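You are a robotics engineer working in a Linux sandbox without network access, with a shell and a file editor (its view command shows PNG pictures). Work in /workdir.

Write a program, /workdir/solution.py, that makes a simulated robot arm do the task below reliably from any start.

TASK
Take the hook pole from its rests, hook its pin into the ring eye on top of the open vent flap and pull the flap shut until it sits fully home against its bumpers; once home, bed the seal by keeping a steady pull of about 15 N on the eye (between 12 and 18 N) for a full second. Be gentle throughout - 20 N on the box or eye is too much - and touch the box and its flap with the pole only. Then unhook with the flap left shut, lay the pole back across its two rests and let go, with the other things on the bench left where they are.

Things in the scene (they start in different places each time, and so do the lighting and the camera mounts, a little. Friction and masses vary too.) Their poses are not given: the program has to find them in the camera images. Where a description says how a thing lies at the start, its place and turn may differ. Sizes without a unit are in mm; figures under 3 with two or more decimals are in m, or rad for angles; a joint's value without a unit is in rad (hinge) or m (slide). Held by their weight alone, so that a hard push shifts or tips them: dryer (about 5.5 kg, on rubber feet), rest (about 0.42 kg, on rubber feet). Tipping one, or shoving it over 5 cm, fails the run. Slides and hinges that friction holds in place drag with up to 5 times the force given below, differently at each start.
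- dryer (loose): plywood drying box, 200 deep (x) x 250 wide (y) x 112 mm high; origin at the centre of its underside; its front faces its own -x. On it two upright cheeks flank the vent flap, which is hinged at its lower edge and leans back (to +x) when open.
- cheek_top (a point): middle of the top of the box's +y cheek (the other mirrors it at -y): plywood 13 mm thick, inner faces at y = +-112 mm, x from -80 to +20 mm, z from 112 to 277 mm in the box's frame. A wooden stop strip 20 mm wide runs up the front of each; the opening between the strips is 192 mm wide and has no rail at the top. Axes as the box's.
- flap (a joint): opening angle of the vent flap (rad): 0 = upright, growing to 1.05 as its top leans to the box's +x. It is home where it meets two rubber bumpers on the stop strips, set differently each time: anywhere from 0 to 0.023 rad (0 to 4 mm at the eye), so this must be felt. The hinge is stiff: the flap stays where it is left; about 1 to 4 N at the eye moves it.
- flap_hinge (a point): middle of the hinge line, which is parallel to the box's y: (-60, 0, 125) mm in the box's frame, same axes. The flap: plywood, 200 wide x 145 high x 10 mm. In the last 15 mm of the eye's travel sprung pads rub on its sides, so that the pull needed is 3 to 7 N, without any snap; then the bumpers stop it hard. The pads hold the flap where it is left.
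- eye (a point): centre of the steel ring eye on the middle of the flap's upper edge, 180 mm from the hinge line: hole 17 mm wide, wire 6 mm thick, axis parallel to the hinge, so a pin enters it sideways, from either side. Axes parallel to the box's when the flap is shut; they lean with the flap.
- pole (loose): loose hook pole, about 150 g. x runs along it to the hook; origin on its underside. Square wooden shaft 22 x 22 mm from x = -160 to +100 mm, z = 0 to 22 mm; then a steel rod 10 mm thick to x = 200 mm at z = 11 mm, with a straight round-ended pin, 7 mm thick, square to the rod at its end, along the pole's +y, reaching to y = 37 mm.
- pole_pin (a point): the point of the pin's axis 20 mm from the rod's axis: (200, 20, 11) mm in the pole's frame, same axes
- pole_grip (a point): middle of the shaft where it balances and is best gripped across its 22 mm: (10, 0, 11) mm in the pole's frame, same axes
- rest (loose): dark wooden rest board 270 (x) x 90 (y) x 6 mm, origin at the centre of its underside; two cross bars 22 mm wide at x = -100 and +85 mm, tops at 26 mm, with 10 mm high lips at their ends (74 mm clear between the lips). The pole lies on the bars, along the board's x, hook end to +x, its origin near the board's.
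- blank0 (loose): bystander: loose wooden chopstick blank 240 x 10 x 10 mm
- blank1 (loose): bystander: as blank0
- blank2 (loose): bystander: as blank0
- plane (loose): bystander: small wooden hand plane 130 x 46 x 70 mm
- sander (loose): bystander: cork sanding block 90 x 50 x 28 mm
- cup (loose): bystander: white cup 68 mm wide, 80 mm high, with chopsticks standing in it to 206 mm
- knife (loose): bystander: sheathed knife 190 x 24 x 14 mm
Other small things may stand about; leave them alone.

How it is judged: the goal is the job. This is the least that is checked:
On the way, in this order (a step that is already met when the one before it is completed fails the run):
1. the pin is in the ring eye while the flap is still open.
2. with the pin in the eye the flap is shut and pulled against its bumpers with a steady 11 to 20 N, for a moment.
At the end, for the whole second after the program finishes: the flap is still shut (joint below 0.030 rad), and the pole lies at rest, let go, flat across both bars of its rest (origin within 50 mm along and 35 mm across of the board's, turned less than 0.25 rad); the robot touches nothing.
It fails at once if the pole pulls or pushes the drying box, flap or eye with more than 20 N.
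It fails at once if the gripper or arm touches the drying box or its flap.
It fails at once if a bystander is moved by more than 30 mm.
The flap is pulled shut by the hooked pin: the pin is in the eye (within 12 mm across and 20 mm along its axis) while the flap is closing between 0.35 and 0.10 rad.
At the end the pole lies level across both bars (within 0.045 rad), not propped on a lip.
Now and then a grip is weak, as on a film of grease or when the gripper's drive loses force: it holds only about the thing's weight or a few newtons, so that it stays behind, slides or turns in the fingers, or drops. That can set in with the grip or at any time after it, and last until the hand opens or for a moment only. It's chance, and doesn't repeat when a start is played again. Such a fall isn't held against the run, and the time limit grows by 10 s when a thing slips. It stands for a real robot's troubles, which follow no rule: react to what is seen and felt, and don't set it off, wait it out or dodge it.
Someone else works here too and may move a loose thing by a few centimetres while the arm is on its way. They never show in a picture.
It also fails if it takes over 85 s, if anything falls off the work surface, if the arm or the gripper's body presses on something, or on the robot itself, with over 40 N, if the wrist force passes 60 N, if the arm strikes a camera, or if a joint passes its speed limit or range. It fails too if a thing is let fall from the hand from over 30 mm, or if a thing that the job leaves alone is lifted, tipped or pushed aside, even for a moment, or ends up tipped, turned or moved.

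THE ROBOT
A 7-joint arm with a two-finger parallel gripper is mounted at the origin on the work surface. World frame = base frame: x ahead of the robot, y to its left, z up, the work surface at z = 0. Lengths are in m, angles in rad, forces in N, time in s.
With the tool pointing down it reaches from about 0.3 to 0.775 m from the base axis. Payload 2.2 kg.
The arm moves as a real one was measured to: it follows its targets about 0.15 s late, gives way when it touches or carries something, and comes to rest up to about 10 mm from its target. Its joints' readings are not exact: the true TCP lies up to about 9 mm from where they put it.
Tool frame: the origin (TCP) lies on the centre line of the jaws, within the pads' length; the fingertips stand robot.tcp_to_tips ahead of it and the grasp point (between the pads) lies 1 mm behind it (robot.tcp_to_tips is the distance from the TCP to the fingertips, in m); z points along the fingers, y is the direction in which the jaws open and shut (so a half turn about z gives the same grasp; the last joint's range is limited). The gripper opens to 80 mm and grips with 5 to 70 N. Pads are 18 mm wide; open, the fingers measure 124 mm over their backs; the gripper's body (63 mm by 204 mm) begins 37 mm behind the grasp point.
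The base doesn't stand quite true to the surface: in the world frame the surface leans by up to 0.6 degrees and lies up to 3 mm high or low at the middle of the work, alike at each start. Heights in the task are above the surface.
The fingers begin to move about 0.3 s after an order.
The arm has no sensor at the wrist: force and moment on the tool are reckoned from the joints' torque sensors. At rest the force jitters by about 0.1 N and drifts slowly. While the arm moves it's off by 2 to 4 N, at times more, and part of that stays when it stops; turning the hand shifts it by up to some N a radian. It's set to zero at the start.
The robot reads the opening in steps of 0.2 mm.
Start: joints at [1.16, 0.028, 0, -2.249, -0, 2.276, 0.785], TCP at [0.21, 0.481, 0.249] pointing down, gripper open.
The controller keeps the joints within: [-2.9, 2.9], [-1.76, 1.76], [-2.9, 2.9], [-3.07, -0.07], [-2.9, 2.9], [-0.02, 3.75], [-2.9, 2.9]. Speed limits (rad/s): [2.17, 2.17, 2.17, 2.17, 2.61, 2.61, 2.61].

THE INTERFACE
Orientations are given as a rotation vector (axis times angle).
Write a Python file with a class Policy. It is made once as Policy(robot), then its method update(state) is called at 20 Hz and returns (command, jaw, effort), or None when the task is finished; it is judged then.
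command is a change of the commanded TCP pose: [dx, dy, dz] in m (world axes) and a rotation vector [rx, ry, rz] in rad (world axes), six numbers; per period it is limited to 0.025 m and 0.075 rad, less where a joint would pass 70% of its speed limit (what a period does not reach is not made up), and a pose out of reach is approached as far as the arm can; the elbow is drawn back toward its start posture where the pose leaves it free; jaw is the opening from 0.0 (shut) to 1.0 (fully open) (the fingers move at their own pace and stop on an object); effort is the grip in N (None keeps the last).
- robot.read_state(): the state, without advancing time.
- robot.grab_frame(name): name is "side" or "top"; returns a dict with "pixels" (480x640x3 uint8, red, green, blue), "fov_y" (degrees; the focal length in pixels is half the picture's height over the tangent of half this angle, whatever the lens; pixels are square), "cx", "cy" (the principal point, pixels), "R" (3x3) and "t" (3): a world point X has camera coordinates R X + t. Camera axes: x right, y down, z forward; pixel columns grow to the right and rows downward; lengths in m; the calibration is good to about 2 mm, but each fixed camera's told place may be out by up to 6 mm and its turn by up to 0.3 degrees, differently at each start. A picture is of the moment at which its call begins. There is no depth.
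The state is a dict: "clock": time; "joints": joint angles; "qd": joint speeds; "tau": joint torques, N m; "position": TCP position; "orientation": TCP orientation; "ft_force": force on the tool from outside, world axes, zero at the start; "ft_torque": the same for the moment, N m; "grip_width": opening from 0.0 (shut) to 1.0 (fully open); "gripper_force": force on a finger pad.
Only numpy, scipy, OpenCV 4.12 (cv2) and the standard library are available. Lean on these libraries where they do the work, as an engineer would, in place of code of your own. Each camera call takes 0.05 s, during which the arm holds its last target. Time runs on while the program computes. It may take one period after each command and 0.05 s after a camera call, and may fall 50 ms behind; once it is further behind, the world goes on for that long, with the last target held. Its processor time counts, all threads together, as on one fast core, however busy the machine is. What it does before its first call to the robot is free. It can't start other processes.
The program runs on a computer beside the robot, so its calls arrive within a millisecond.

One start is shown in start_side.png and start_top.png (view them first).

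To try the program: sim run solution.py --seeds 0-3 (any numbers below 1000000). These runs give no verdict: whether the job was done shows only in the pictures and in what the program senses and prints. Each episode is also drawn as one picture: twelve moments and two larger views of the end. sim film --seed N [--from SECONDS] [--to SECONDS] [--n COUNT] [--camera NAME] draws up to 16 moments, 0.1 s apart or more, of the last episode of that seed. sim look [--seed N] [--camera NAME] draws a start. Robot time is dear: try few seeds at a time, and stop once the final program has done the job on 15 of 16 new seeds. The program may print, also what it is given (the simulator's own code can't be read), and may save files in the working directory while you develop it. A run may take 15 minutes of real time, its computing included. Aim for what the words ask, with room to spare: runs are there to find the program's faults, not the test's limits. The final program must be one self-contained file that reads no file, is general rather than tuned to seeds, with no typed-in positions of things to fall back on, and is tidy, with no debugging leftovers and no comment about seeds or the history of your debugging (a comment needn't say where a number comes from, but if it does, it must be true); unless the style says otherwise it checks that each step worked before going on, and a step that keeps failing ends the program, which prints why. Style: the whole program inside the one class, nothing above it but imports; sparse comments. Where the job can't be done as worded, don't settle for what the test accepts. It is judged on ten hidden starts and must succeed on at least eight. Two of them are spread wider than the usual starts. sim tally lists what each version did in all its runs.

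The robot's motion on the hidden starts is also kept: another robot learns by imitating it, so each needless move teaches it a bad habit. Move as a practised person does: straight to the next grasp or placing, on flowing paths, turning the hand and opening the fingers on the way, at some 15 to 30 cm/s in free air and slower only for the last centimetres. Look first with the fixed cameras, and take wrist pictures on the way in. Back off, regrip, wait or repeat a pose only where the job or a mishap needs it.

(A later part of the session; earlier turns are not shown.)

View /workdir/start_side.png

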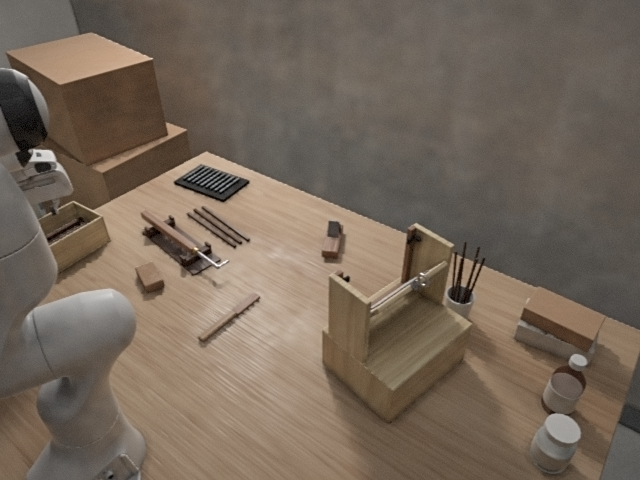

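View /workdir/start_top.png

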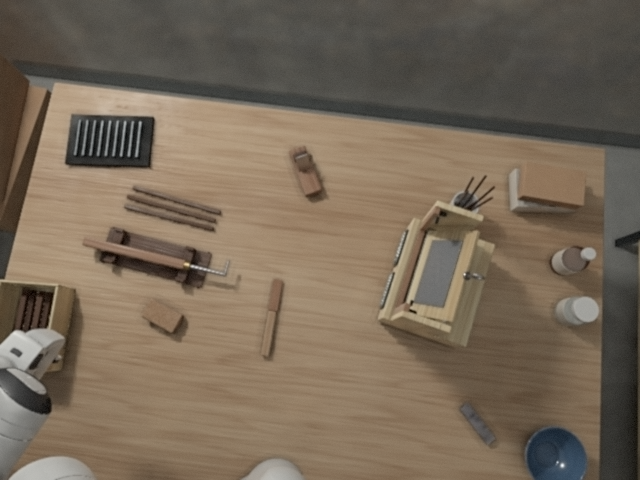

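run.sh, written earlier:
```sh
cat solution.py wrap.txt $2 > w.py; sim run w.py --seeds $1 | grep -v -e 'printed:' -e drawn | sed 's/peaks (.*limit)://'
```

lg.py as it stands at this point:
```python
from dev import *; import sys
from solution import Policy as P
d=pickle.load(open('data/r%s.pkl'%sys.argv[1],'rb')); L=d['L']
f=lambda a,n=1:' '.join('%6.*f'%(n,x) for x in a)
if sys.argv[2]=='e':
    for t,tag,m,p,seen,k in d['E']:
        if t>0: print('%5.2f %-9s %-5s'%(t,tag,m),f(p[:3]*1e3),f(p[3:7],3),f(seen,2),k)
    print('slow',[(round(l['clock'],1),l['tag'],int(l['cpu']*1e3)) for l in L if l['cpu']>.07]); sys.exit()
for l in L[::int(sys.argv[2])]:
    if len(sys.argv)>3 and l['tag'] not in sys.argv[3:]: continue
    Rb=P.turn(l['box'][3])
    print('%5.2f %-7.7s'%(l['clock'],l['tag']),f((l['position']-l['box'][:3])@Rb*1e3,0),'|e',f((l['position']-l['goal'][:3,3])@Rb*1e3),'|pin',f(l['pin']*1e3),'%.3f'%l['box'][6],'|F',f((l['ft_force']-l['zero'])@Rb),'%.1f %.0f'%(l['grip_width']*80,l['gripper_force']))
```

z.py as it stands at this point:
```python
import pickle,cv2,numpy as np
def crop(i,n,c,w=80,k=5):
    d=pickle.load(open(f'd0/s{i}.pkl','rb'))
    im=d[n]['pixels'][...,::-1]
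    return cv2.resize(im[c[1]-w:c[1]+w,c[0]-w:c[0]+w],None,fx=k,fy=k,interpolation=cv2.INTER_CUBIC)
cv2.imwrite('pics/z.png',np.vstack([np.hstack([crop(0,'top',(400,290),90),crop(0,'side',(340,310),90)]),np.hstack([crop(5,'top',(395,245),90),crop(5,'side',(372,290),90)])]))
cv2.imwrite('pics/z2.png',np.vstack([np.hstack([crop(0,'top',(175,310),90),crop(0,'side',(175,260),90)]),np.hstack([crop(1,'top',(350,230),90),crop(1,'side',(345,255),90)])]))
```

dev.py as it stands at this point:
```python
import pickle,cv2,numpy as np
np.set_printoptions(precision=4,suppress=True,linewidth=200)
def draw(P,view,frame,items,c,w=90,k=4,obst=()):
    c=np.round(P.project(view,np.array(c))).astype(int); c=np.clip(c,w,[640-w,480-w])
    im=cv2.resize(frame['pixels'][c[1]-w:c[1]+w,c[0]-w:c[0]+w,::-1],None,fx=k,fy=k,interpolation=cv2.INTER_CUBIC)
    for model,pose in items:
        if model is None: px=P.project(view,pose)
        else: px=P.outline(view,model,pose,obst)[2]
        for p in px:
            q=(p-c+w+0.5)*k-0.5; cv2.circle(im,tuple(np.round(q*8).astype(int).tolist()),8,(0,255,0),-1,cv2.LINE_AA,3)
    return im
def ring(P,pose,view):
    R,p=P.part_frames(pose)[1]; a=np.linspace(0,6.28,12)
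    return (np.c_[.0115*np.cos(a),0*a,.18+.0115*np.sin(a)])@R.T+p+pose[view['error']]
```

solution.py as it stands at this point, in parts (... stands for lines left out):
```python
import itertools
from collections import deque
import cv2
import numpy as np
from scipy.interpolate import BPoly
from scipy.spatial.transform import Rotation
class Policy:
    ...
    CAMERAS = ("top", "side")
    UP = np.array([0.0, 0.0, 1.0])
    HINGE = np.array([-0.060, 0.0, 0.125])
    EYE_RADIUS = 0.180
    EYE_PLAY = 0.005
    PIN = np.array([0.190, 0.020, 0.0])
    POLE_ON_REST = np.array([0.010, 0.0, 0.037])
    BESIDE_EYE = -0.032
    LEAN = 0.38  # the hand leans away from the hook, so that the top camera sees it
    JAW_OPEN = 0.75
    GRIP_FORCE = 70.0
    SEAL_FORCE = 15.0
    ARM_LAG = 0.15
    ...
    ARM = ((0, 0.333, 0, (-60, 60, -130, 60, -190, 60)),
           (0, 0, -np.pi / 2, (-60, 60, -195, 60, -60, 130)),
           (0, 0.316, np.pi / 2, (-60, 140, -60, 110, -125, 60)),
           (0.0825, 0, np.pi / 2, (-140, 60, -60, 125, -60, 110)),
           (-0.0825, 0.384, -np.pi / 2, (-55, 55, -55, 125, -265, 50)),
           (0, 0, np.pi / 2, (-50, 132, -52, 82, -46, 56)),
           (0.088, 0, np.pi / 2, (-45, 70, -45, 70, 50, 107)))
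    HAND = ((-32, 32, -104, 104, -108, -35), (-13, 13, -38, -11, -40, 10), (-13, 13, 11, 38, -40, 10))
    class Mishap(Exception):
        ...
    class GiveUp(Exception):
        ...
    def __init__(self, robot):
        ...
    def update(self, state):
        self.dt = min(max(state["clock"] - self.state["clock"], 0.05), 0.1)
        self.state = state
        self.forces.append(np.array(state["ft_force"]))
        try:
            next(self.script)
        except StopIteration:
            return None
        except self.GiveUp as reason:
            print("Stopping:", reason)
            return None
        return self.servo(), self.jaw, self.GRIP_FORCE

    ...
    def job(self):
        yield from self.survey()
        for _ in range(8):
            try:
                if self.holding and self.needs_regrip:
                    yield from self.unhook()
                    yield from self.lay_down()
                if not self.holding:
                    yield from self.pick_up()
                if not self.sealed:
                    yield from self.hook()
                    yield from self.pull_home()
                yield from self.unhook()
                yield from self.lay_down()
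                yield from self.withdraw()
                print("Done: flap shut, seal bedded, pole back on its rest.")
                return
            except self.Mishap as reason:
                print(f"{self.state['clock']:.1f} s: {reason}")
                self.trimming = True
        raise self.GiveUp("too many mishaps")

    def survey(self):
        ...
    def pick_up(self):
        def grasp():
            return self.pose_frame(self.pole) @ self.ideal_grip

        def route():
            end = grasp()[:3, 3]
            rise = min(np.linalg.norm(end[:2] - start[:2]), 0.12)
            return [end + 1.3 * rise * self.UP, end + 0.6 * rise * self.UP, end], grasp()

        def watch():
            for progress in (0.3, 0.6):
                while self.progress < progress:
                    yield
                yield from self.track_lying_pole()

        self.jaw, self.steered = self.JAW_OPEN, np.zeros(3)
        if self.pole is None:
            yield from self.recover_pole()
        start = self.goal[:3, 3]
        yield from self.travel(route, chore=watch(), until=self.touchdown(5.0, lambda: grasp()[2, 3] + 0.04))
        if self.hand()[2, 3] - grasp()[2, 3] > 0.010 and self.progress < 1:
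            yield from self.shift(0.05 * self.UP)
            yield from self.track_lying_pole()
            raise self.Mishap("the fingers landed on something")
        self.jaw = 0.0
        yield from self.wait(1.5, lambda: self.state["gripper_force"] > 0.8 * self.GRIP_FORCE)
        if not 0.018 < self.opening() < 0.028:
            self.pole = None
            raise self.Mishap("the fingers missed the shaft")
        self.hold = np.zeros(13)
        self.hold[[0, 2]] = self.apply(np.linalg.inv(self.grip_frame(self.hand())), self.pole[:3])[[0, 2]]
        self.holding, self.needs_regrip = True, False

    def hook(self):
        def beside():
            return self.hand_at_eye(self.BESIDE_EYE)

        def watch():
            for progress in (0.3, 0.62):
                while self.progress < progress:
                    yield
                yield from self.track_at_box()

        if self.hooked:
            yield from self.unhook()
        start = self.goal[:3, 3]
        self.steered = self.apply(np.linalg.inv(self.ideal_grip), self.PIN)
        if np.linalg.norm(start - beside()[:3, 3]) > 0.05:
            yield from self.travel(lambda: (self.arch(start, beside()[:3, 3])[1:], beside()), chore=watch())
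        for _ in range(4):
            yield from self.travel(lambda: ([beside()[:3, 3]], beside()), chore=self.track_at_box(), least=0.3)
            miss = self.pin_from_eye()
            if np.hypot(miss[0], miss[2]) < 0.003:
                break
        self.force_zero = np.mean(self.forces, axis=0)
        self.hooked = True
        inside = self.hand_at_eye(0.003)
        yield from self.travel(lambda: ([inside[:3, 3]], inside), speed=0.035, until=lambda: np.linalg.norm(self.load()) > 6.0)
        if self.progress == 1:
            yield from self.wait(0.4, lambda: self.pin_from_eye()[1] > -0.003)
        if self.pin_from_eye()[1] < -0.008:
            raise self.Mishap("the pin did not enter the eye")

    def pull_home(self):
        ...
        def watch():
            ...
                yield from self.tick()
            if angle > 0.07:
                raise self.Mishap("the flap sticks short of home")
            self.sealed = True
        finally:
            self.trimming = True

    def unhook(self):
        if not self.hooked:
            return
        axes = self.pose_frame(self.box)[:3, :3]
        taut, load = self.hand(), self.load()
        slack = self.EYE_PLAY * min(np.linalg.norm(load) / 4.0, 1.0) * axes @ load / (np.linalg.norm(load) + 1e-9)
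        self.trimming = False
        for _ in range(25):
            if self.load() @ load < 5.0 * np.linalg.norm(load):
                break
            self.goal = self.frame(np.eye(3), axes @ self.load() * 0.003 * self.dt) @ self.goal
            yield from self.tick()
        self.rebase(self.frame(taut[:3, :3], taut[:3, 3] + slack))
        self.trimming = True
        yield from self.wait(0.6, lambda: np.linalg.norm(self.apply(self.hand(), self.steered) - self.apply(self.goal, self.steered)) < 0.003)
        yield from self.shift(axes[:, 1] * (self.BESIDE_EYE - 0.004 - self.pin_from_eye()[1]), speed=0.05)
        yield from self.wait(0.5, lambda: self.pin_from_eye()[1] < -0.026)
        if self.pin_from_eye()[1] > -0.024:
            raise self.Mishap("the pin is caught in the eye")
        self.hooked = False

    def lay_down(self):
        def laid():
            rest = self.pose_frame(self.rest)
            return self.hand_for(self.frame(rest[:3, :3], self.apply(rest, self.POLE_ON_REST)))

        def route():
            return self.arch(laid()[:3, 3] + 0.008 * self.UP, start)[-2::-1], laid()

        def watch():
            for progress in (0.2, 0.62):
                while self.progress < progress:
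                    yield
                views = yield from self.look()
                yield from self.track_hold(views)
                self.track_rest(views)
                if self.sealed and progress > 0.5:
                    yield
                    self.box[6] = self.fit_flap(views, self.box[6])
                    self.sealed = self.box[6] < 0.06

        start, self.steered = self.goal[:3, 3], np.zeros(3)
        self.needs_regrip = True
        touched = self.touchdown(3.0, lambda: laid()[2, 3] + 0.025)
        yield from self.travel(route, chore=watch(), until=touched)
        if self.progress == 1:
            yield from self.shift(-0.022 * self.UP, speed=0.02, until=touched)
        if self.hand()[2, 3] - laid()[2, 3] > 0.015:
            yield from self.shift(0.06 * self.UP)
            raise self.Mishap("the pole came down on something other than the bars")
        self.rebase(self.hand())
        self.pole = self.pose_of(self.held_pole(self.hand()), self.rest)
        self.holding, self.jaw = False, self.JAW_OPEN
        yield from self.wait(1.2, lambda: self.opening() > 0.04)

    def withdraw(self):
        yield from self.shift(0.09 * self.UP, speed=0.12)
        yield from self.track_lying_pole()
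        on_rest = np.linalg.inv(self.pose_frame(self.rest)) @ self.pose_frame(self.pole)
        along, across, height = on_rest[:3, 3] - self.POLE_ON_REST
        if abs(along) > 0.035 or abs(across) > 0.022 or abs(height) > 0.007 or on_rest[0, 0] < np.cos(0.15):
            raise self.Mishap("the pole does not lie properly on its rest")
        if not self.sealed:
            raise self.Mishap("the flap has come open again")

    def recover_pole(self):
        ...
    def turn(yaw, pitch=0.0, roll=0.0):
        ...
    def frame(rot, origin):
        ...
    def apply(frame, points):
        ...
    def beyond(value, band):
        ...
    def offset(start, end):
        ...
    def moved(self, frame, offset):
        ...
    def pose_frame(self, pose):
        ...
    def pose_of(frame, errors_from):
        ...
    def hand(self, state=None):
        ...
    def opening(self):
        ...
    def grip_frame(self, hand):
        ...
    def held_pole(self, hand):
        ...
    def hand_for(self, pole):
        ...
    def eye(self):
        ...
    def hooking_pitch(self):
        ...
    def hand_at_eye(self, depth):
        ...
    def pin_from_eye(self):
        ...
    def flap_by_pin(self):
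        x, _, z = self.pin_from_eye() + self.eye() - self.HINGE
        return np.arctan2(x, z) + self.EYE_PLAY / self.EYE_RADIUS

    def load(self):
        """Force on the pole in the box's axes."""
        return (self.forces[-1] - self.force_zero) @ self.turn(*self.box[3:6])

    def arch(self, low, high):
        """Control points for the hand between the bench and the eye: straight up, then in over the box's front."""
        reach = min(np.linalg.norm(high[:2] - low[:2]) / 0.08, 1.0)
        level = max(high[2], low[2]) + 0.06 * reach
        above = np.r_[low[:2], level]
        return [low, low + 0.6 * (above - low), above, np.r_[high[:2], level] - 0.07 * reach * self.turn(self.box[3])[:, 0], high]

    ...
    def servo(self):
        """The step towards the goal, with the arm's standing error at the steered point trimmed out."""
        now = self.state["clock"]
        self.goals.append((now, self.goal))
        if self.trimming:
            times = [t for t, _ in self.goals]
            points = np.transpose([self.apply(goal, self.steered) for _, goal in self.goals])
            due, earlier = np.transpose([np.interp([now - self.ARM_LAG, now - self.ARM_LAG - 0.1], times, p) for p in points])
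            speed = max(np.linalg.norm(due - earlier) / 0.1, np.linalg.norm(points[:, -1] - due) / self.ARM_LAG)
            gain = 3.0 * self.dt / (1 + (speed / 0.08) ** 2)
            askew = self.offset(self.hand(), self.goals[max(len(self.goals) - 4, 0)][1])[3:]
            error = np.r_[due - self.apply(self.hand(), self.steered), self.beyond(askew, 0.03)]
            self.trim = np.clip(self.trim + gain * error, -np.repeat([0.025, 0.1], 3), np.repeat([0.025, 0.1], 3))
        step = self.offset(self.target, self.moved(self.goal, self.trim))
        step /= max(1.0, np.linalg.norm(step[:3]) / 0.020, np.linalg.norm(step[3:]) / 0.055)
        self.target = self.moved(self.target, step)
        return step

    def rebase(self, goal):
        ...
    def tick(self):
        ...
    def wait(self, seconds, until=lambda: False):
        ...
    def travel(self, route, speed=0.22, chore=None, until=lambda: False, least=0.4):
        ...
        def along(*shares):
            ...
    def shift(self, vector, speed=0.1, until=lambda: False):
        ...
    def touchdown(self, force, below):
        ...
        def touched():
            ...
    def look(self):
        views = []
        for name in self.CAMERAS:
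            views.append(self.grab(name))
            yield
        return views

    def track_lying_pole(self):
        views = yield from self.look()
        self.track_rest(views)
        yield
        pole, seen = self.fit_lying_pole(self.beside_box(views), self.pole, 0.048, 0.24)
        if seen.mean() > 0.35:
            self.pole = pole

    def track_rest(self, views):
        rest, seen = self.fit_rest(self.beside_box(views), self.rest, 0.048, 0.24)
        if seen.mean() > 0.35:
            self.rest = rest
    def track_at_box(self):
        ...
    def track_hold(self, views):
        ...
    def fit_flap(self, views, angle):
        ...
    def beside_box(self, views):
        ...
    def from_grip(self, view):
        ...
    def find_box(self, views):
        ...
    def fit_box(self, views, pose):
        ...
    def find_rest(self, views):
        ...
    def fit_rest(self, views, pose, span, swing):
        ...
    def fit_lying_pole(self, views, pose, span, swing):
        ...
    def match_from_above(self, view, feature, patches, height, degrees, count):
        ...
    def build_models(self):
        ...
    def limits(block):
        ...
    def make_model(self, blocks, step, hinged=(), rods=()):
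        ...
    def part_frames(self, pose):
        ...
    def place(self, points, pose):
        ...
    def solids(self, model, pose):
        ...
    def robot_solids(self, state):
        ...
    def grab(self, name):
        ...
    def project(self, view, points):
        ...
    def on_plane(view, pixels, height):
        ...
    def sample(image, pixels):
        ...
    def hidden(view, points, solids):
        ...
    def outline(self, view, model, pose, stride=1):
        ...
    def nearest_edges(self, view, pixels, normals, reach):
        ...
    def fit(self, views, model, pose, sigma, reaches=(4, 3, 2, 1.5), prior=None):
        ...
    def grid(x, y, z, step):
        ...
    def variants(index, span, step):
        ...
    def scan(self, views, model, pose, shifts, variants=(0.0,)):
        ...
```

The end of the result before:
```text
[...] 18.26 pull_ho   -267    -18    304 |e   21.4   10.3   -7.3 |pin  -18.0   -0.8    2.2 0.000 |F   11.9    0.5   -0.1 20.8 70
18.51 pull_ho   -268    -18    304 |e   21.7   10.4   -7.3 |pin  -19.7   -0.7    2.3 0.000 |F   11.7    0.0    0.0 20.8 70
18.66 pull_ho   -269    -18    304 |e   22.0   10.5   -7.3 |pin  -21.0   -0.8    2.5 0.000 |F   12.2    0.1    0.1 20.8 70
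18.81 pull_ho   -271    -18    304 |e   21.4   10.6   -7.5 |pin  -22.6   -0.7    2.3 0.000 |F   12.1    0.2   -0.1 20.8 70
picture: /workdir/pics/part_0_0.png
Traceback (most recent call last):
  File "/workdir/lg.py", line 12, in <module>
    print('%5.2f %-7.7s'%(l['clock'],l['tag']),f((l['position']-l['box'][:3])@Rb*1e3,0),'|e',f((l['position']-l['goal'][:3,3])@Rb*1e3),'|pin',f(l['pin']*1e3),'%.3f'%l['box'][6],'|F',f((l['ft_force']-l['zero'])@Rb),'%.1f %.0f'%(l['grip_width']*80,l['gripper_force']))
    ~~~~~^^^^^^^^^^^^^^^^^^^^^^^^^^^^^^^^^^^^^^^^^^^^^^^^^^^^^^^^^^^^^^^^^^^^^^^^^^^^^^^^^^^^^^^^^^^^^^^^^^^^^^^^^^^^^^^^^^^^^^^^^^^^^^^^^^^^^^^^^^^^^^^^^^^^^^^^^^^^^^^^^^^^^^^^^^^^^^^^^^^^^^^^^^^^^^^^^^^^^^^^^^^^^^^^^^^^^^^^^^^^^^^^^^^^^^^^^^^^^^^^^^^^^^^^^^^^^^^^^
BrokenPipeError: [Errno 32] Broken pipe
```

```bash
cd /workdir; cat > fr.py <<'E'
from dev import *; import sys
from solution import Policy
d=pickle.load(open('data/r%s.pkl'%sys.argv[1],'rb')); F=d['F']
def mk(f):
    P=Policy.__new__(Policy); P.build_models()
    class R:
        read_state=lambda s:f['state']; grab_frame=lambda s,n:f['shot']
    P.robot=R(); P.ideal_grip=P.frame(P.turn(0,-P.LEAN)@np.diag([-1,1,-1]),-.001*P.UP); return P,P.grab(f['name'])
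if __name__=='__main__':
  cols=[]; mode=sys.argv[2]; ks=list(map(int,sys.argv[3:]))
  for k in ks:
    col=[]
    nx=F[min(k,len(F)-1)]
    for f in F[k-2:k]:
        P,v=mk(f); P.box=nx['box']; P.hold=nx['hold']; it=[]
        if mode=='b':
            it=[(P.box_model,f['box']),(P.pole_model,P.pose_of(P.held_pole(v['hand']),P.box))]; c=P.box[:3]+P.turn(P.box[3])@[-.05,0,.22]
        elif mode=='n': c=P.box[:3]+P.turn(P.box[3])@[-.15,0,.1]
        else: it=[(P.rest_model,nx['rest'])]+([(P.pole_model,nx['pole'])] if nx['pole'] is not None else []); c=nx['rest'][:3]
        col.append(draw(P,v,f['shot'],it,c,w=200 if mode=='n' else 100,k=(1 if len(ks)>2 else 2) if mode=='n' else 3 if len(ks)>2 else 4))
    cols.append(np.vstack(col))
  cv2.imwrite('pics/z.png',np.hstack(cols))
E
sed -i 's/P.outline(view,model,pose,obst)/P.outline(view,model,pose)/' dev.py; python3 fr.py 28913 b 12 30 38; python3 lg.py 28913 4 | sed -n 84,115p; python3 lg.py 28913 e | tail -1
```

View /workdir/pics/z.png

```text
19.16 pull_ho   -273    -18    304 |e   21.4   10.7   -7.5 |pin   -6.0   -0.9    3.7 -0.104 |F   12.7   -0.2    0.1 20.8 70
19.36 pull_ho   -274    -18    304 |e   21.1   10.8   -7.6 |pin  -25.9   -0.8    2.6 0.000 |F   12.7    0.1   -0.0 20.8 70
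19.56 pull_ho   -275    -18    304 |e   20.7   10.9   -7.6 |pin  -27.3   -0.7    2.6 0.000 |F   13.0   -0.1   -0.0 20.8 70
19.86 pull_ho   -277    -18    304 |e   21.2   10.9   -7.6 |pin  -28.3   -0.7    2.3 0.000 |F   13.1   -0.4   -0.1 20.8 70
20.06 pull_ho   -278    -18    304 |e   20.7   11.0   -7.7 |pin  -29.8   -0.6    2.3 0.000 |F   12.6   -0.6   -0.1 20.8 70
20.36 pull_ho   -280    -18    304 |e   20.9   10.9   -7.6 |pin  -31.3   -0.6    2.3 0.000 |F   12.4   -0.6   -0.5 20.8 70
20.56 pull_ho   -281    -18    304 |e   20.9   11.0   -7.7 |pin  -32.1   -1.0    2.9 0.000 |F   12.9   -0.5   -0.4 20.8 70
20.76 hook      -282    -18    304 |e   14.1   11.3   -7.7 |pin  -33.6   -1.1    2.9 0.000 |F   12.5   -0.8    0.2 20.8 70
20.96 hook      -278    -19    305 |e   11.0    9.7   -7.2 |pin  -29.4   -3.1    3.9 0.000 |F   12.0    1.7   -0.4 20.8 70
21.16 hook      -271    -21    305 |e   10.4    6.3   -6.3 |pin  -22.3   -6.8    5.2 0.000 |F   12.9    2.3   -0.9 20.8 70
21.36 hook      -265    -23    306 |e    9.2    2.8   -5.1 |pin  -16.0   -9.8    6.0 0.000 |F   12.3    2.2   -1.2 20.8 70
21.56 hook      -258    -25    307 |e    8.2   -0.1   -3.5 |pin   -9.6  -11.8    7.2 0.000 |F   12.0    2.7   -0.6 20.8 70
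21.76 hook      -252    -24    306 |e    7.4   -1.1   -3.5 |pin   -3.2  -11.9    6.7 0.000 |F   12.0    2.1   -0.7 20.8 70
21.96 hook      -251    -24    304 |e   25.2   -6.0    0.2 |pin   -2.5  -11.4    4.3 0.000 |F    4.2   -0.2   -0.0 20.8 70
22.16 hook      -252    -23    305 |e   24.4   -4.6    0.6 |pin   -3.3   -9.7    4.8 0.000 |F   11.3   -1.3   -0.0 20.8 70
22.36 hook      -258    -18    304 |e   18.5   -0.4   -0.2 |pin   -9.1   -6.6    4.5 0.000 |F   13.6   -3.5    0.5 20.8 71
22.56 hook      -272    -13    302 |e    4.3    5.4   -2.2 |pin  -23.3   -1.8    3.0 0.000 |F   11.6   -3.9    1.1 20.9 71
22.76 hook      -279    -11    302 |e   -2.5   17.1   -2.5 |pin  -30.1    0.8    2.9 0.000 |F   10.8   -2.8    1.0 20.8 71
22.96 hook      -279    -13    300 |e   -2.3   29.7   -3.9 |pin  -30.0   -1.5    1.5 0.000 |F   11.0    0.8    1.9 20.8 70
23.16 hook      -279    -23    300 |e   -2.1   29.3   -3.9 |pin  -29.9   -8.9    1.9 0.000 |F   10.6    4.1    1.2 20.8 70
23.36 hook      -283    -39    300 |e   -6.3   13.2   -3.9 |pin  -34.2  -23.9    2.5 0.000 |F   -1.8    0.2    1.1 20.8 70
23.66 hook      -293    -53    301 |e  -22.6   -0.7   -0.2 |pin  -36.0  -36.6    4.5 -0.045 |F   -2.6    0.8    0.8 20.8 70
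23.86 hook      -280    -58    301 |e  -21.0   -7.2    3.3 |pin  -23.3  -43.7    7.3 -0.045 |F   -2.1    0.9    1.0 20.8 70
24.06 hook      -262    -62    297 |e   -5.6  -10.8    0.5 |pin   -5.2  -47.0    1.6 -0.045 |F   -1.8   -0.3   -0.3 20.8 70
24.36 hook      -257    -53    294 |e   -0.8   -2.0   -2.6 |pin   -0.9  -37.4   -1.8 -0.045 |F   -2.9   -0.8    0.2 20.8 70
24.56 hook      -255    -46    297 |e    1.1    1.4    0.2 |pin    1.0  -29.9    1.2 -0.045 |F    0.0    0.6    0.0 20.8 70
24.76 hook      -255    -42    297 |e    1.1   -3.1    0.3 |pin    1.0  -25.2    1.1 -0.045 |F   -0.0    0.4    0.1 20.8 70
24.96 hook      -256    -36    297 |e    0.1   -7.2    0.1 |pin    0.1  -17.9    0.9 -0.045 |F   -0.6   -2.6    0.2 20.8 70
25.16 hook      -255    -29    295 |e    1.3   -9.7   -1.5 |pin    1.6  -14.1   -1.3 -0.045 |F    0.8   -5.2    0.6 20.9 71
25.36 hook      -250    -21    296 |e    2.7   11.4   -0.1 |pin    6.3   -8.3   -0.7 -0.045 |F    4.4   -0.4    0.4 20.8 70
25.56 hook      -250    -15    296 |e    3.2   17.0    0.6 |pin    6.7   -1.1    0.2 -0.045 |F    5.2   -0.1    0.3 20.8 70
25.76 hook      -250    -17    294 |e    3.3   15.2   -1.4 |pin    6.8   -2.2   -1.9 -0.045 |F    6.6    2.0    1.2 20.8 70
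slow [(0.0, 'pick_up', 747), (1.7, 'pick_up', 79), (1.8, 'pick_up', 105), (2.2, 'pick_up', 74), (2.2, 'pick_up', 103)]
```

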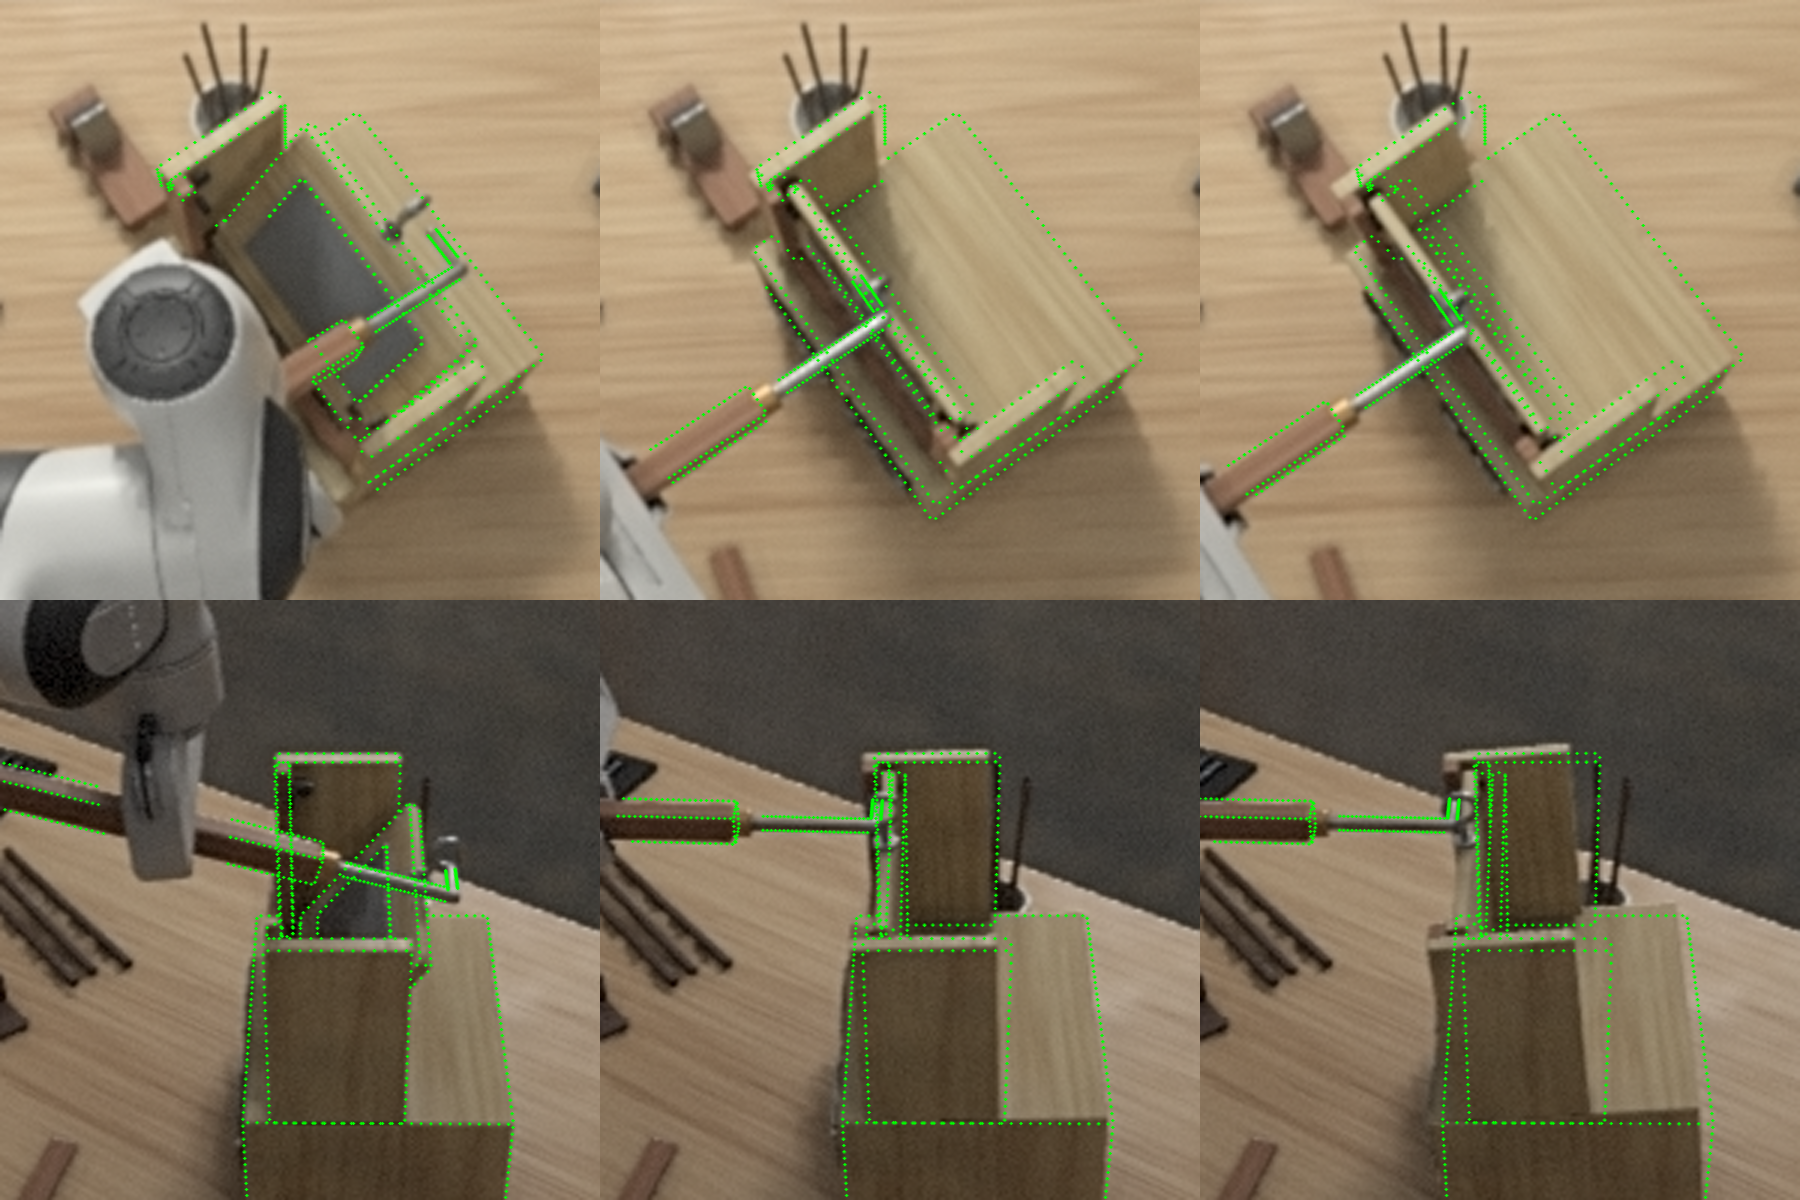

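```bash
cd /workdir; cat > ed.py <<'E'
import re
def load(): return open('/workdir/solution.py').read()
def save(s): open('/workdir/solution.py','w').write(s)
def rep(s,a,b):
    assert s.count(a)==1,(s.count(a),a); return s.replace(a,b)
def meth(s,name,new):
    m=re.search(r'^    def %s\(.*?(?=^    (def |@|# ---|class )|\Z)'%name,s,re.S|re.M); assert m,name
    return s[:m.start()]+(new.strip('\n')+'\n\n' if new.strip() else '')+s[m.end():]
E
python3 - <<'E'
from ed import *
s=load()
s=meth(s,'travel','''
    def travel(self, route, top_speed=0.25, chore=None, until=lambda: False):
        """Glides along the Bezier curve through route()'s points into its frame's orientation.

        The route is asked for anew in each period, because the chore that runs meanwhile may change it.
        """
        def at(share):
            turned = np.sin(np.pi / 2 * np.clip((share - 0.08) / 0.82, 0, 1)) ** 2
            return self.moved(start, np.r_[[np.interp(share * run[-1], run, c) for c in curve.T] - start[:3, 3], turned * spin])

        start, speed, self.progress = self.goal, 0.0, 0.0
        while True:
            if chore is not None and next(chore, "finished") == "finished":
                chore = None
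            points, end = route()
            curve = BPoly(np.array([start[:3, 3], *points])[:, None], [0, 1])(np.linspace(0, 1, 60))
            run = np.r_[0, np.cumsum(np.linalg.norm(np.diff(curve, axis=0), axis=1) + 1e-9)]
            spin = self.offset(start, end)[3:]
            length = max(run[-1], 0.4 * np.linalg.norm(spin))
            gap, left = self.offset(at(self.progress), self.goal), (1 - self.progress) * length
            astray = np.linalg.norm(gap[:3])
            speed = min(speed + 0.5 * self.dt, top_speed / (1 + (astray / 0.02) ** 2), np.sqrt(0.6 * left), 3.5 * left + 0.012)
            self.progress = min(self.progress + speed * self.dt / length, 1.0)
            self.goal = self.moved(at(self.progress), gap * np.exp(-self.dt / 0.15))
            yield from self.tick()
            if until():
                return False
            if self.progress == 1 and chore is None and astray < 0.001:
                return True
''')
s=meth(s,'shift','''
    def shift(self, vector, top_speed=0.15, until=lambda: False):
        end = self.moved(self.goal, np.r_[vector, 0, 0, 0])
        return (yield from self.travel(lambda: ([end[:3, 3]], end), top_speed, until=until))
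''')
s=s.replace("speed=0.035,","top_speed=0.04,").replace(", speed=0.0",", top_speed=0.0").replace(", speed=0.12","").replace(", least=0.3","")
s=rep(s,"""        yield from self.travel(route, chore=watch(), until=self.touchdown(5.0, lambda: grasp()[2, 3] + 0.04))
        if self.hand()[2, 3] - grasp()[2, 3] > 0.010 and self.progress < 1:""","""        arrived = yield from self.travel(route, chore=watch(), until=self.touchdown(5.0, lambda: grasp()[2, 3] + 0.04))
        if not arrived and self.hand()[2, 3] - grasp()[2, 3] > 0.012:""")
s=rep(s,"""        yield from self.travel(route, chore=watch(), until=touched)
        if self.progress == 1:
""","""        if (yield from self.travel(route, chore=watch(), until=touched)):
""")
s=rep(s,"""        inside = self.hand_at_eye(0.003)
        yield from self.travel(lambda: ([inside[:3, 3]], inside), top_speed=0.04, until=lambda: np.linalg.norm(self.load()) > 6.0)
        if self.progress == 1:
            yield from self.wait(0.4, lambda: self.pin_from_eye()[1] > -0.003)
""","""        inside = self.hand_at_eye(0.0)
        if (yield from self.travel(lambda: ([inside[:3, 3]], inside), 0.04, until=lambda: np.linalg.norm(self.load()) > 6.0)):
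            yield from self.wait(0.5, lambda: self.pin_from_eye()[1] > -0.005)
""")
s=rep(s,"gain = 3.0 * self.dt / (1 + (speed / 0.08) ** 2)","gain = 2.5 * self.dt / (1 + (speed / 0.06) ** 2)")
s=rep(s,"/ 0.020, np.linalg.norm(step[3:]) / 0.055","/ 0.024, np.linalg.norm(step[3:]) / 0.06")
s=rep(s,"0.05), 0.1)","0.05), 0.095)")
s=rep(s,"""                    yield from self.pull_home()
""","""                    yield from self.pull_shut()
                    yield from self.bed_seal()
""")
s=meth(s,'pull_home','''
    def pull_shut(self):
        """Draws the eye along its arc, levelling the pole on the way, until the flap comes to a stop."""
        def watch():
            while True:
                yield from self.wait(0.4)
                expected = max(self.flap_by_pin(), 0.0)
                if expected > 0.15:
                    views = yield from self.look()
                    yield from self.track_hold(views)
                    if self.fit_flap(views, expected) > expected + 0.1:
                        raise self.Mishap("the flap is not following the pin")
                    if abs(self.hold[0] - slide) > 0.012:
                        self.needs_regrip = True
                        raise self.Mishap("the pole is sliding through the fingers")

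        opened, slide, chore = self.box[6], self.hold[0], watch()
        pitch = first_pitch = self.hooking_pitch()
        speed, deadline, self.trimming = 0.0, self.state["clock"] + 12.0, False
        while self.box[6] > 0.02 and (self.box[6] > 0.1 or self.pull() < 9.5):
            if self.state["clock"] > deadline:
                raise self.Mishap("the flap will not move")
            angle = self.box[6] = max(self.flap_by_pin(), 0.0)
            limit, gain, top_speed = (np.interp(angle, (0.05, 0.25), ends) for ends in ((13.0, 16.0), (0.004, 0.008), (0.02, 0.065)))
            speed = min(gain * (limit - self.pull()), top_speed, speed + 0.12 * self.dt)
            tilt = np.clip(first_pitch * np.clip((angle - 0.08) / max(opened - 0.08, 0.1), 0, 1) - pitch, -0.3 * self.dt, 0)
            pitch += tilt
            self.draw(speed, tilt)
            next(chore)
            yield from self.tick()

    def draw(self, speed, tilt=0.0):
        """One step along the eye's arc, giving way to force across the pole and keeping the pin's depth."""
        axes, pole = self.turn(*self.box[3:6]), self.held_pole(self.goal)
        across = axes @ self.load() @ pole[:3, 2]
        velocity = [-speed, -3.0 * self.beyond(self.pin_from_eye()[1], 0.002), 0.004 * self.beyond(across, 1.0)]
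        spin, pin = Rotation.from_rotvec(tilt * axes[:, 1]).as_matrix(), self.apply(pole, self.PIN)
        self.goal = self.frame(spin, pin - spin @ pin + axes @ self.turn(0, self.box[6]) @ velocity * self.dt) @ self.goal

    def slacken(self):
        """Takes the load off the pin and brings it to the middle of the eye."""
        axes, taut, load = self.turn(*self.box[3:6]), self.hand(), self.load()
        size = np.linalg.norm(load) + 1e-9
        self.trimming = False
        for _ in range(30):
            if self.load() @ load < 4.5 * size:
                break
            self.goal = self.moved(self.goal, np.r_[axes @ self.load() * 0.003 * self.dt, 0, 0, 0])
            yield from self.tick()
        self.rebase(self.frame(self.hand()[:3, :3], taut[:3, 3] + self.EYE_PLAY * min(size / 4.0, 1.0) * axes @ load / size))
        self.trimming = True

    def bed_seal(self):
        yield from self.slacken()
        yield from self.wait(1.2)
        print('zero moved',np.round((np.mean(self.forces, axis=0)-self.force_zero)@self.turn(self.box[3]),2))
        self.force_zero = np.mean(self.forces, axis=0)
        self.trimming = False
        rows=[]
        for k in range(200):
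            self.draw(np.interp(self.pull(),(5,11),(.015,.003)))
            yield from self.tick()
            rows.append((self.pull(),self.flap_by_pin()*180,*self.load()))
            if self.pull()>18 or (k>20 and self.pull()>11 and rows[-20][0]>rows[-1][0]-.2 and self.flap_by_pin()<0): break
        r=np.array(rows); print('pull/pos',[(round(a,1),round(b,1)) for a,b in r[::-8][::-1,:2].tolist()]); print('peak',np.linalg.norm(r[:,2:]-[0,0,1.47],axis=1).max(),r[-1,2:])
        self.sealed = True
''')
s=meth(s,'unhook','''
    def unhook(self):
        if not self.hooked:
            return
        yield from self.slacken()
        yield from self.wait(0.4)
        yield from self.shift(self.turn(self.box[3])[:, 1] * (self.BESIDE_EYE - 0.004 - self.pin_from_eye()[1]), 0.05)
        yield from self.wait(0.5, lambda: self.pin_from_eye()[1] < -0.026)
        if self.pin_from_eye()[1] > -0.024:
            raise self.Mishap("the pin is caught in the eye")
        self.hooked = False
''')
s=rep(s,"    def arch(self","""    def pull(self):
        return np.linalg.norm(self.load()[[0, 2]]) * np.sign(self.load()[0])

    def arch(self""")
s=meth(s,'track_lying_pole','''
    def track_lying_pole(self):
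        views = yield from self.look()
        self.rest = self.follow(self.fit_rest, views, self.rest)
        yield
        self.pole = self.follow(self.fit_lying_pole, views, self.pole)
''')
s=meth(s,'track_rest','''
    def follow(self, fitter, views, pose):
        """Where a thing on the bench is now; the wide search is made only if it seems to have been moved."""
        views = self.beside_box(views)
        found, seen = fitter(views, pose, 0.048, 0.0)
        if seen.mean() < 0.5 or np.linalg.norm(found[:2] - pose[:2]) > 0.004:
            found, seen = fitter(views, pose, 0.056, 0.36)
        return found if seen.mean() > 0.38 else pose
''')
s=rep(s,"self.track_rest(views)","self.rest = self.follow(self.fit_rest, views, self.rest)")
save(s)
E
bash run.sh 0-5
```

```text
seed 0: ran (27.98 s, 0.78 s of it while the program computed)
   {'wrist_N': 14.61, 'joint_speed': 0.4}
    zero moved [ 0.9  -0.25 -2.29]
    pull/pos [(0.1, 16.0), (2.0, 11.9), (5.2, 11.4), (8.6, 10.9), (9.2, 9.0), (8.1, 4.6), (9.8, 3.2), (11.1, 3.0), (11.9, 2.9), (12.9, 2.9), (13.8, 2.8), (14.5, 2.7), (15.3, 2.3), (15.3, 1.0), (15.1, -0.2)]
    peak 15.598308679604203 [15.05247176 -1.07257773 -1.5409095 ]
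    Done: flap shut, seal bedded, pole back on its rest.
    log 53733
seed 1: ran (26.66 s, 0.86 s of it while the program computed)
   {'wrist_N': 14.63, 'joint_speed': 0.48}
    zero moved [-0.82  0.25 -0.24]
    pull/pos [(0.1, 16.0), (2.4, 13.2), (6.3, 12.0), (9.2, 11.4), (8.2, 9.5), (7.8, 6.2), (8.3, 3.2), (9.8, 1.9), (11.5, 1.7), (12.6, 1.6), (13.5, 1.5), (13.8, 0.9), (13.4, -0.2)]
    peak 14.359971380135395 [13.34828333 -1.08745284 -1.32659604]
    Done: flap shut, seal bedded, pole back on its rest.
    log 28913
seed 2: ran (2.02 s, 0.62 s of it while the program computed)
   {'wrist_N': 0.03, 'joint_speed': 0.0}
    Traceback (most recent call last):
      File "/workdir/w.py", line 806, in update
        try: r=_Base.update(s,st)
               ~~~~~~~~~~~~^^^^^^
      File "/workdir/w.py", line 71, in update
        next(self.script)
        ~~~~^^^^^^^^^^^^^
      File "/workdir/w.py", line 82, in job
        yield from self.survey()
      File "/workdir/w.py", line 110, in survey
        seen, self.rest, self.pole = self.find_rest(views)
                                     ~~~~~~~~~~~~~~^^^^^^^
      File "/workdir/w.py", line 580, in find_rest
        seen = np.mean([rest_seen, pole_seen])
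    ValueError: setting an array element with a sequence. The requested array has an inhomogeneous shape after 1 dimensions. The detected shape was (2,) + inhomogeneous part.
    
    log 8602
seed 3: ran (26.19 s, 0.79 s of it while the program computed)
   {'wrist_N': 14.58, 'joint_speed': 0.37}
    zero moved [-0.5  -0.56 -1.29]
    pull/pos [(0.5, 3.7), (3.4, 2.1), (7.5, 1.5), (10.1, 1.2), (11.5, 1.0), (12.0, 0.9), (12.9, 0.8), (13.7, 0.7), (14.6, 0.6), (14.7, 0.0), (14.5, -1.2)]
    peak 14.896713584255373 [14.46323479 -0.79867235  0.27981197]
    Done: flap shut, seal bedded, pole back on its rest.
    log 54464
seed 4: ran (31.66 s, 0.81 s of it while the program computed)
   {'wrist_N': 14.64, 'joint_speed': 0.33}
    zero moved [-1.57 -1.57  0.48]
    pull/pos [(-0.2, 7.0), (-0.4, 6.2), (1.7, 4.6), (6.4, 3.0), (9.5, 2.6), (11.3, 2.4), (12.1, 2.3), (13.1, 2.2), (14.2, 2.1), (14.7, 1.9), (15.0, 0.7), (14.6, -0.4)]
    peak 15.274428279415197 [14.56938251 -0.84767953 -1.41975495]
    22.4 s: the pole came down on something other than the bars
    Done: flap shut, seal bedded, pole back on its rest.
    log 98988
seed 5: ran (1.85 s, 0.45 s of it while the program computed)
   {'wrist_N': 0.03, 'joint_speed': 0.0}
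    Traceback (most recent call last):
      File "/workdir/w.py", line 806, in update
        try: r=_Base.update(s,st)
               ~~~~~~~~~~~~^^^^^^
      File "/workdir/w.py", line 71, in update
        next(self.script)
        ~~~~^^^^^^^^^^^^^
      File "/workdir/w.py", line 82, in job
        yield from self.survey()
      File "/workdir/w.py", line 110, in survey
        seen, self.rest, self.pole = self.find_rest(views)
                                     ~~~~~~~~~~~~~~^^^^^^^
      File "/workdir/w.py", line 580, in find_rest
        seen = np.mean([rest_seen, pole_seen])
    ValueError: setting an array element with a sequence. The requested array has an inhomogeneous shape after 1 dimensions. The detected shape was (2,) + inhomogeneous part.
    
    log 4910
6 run
```

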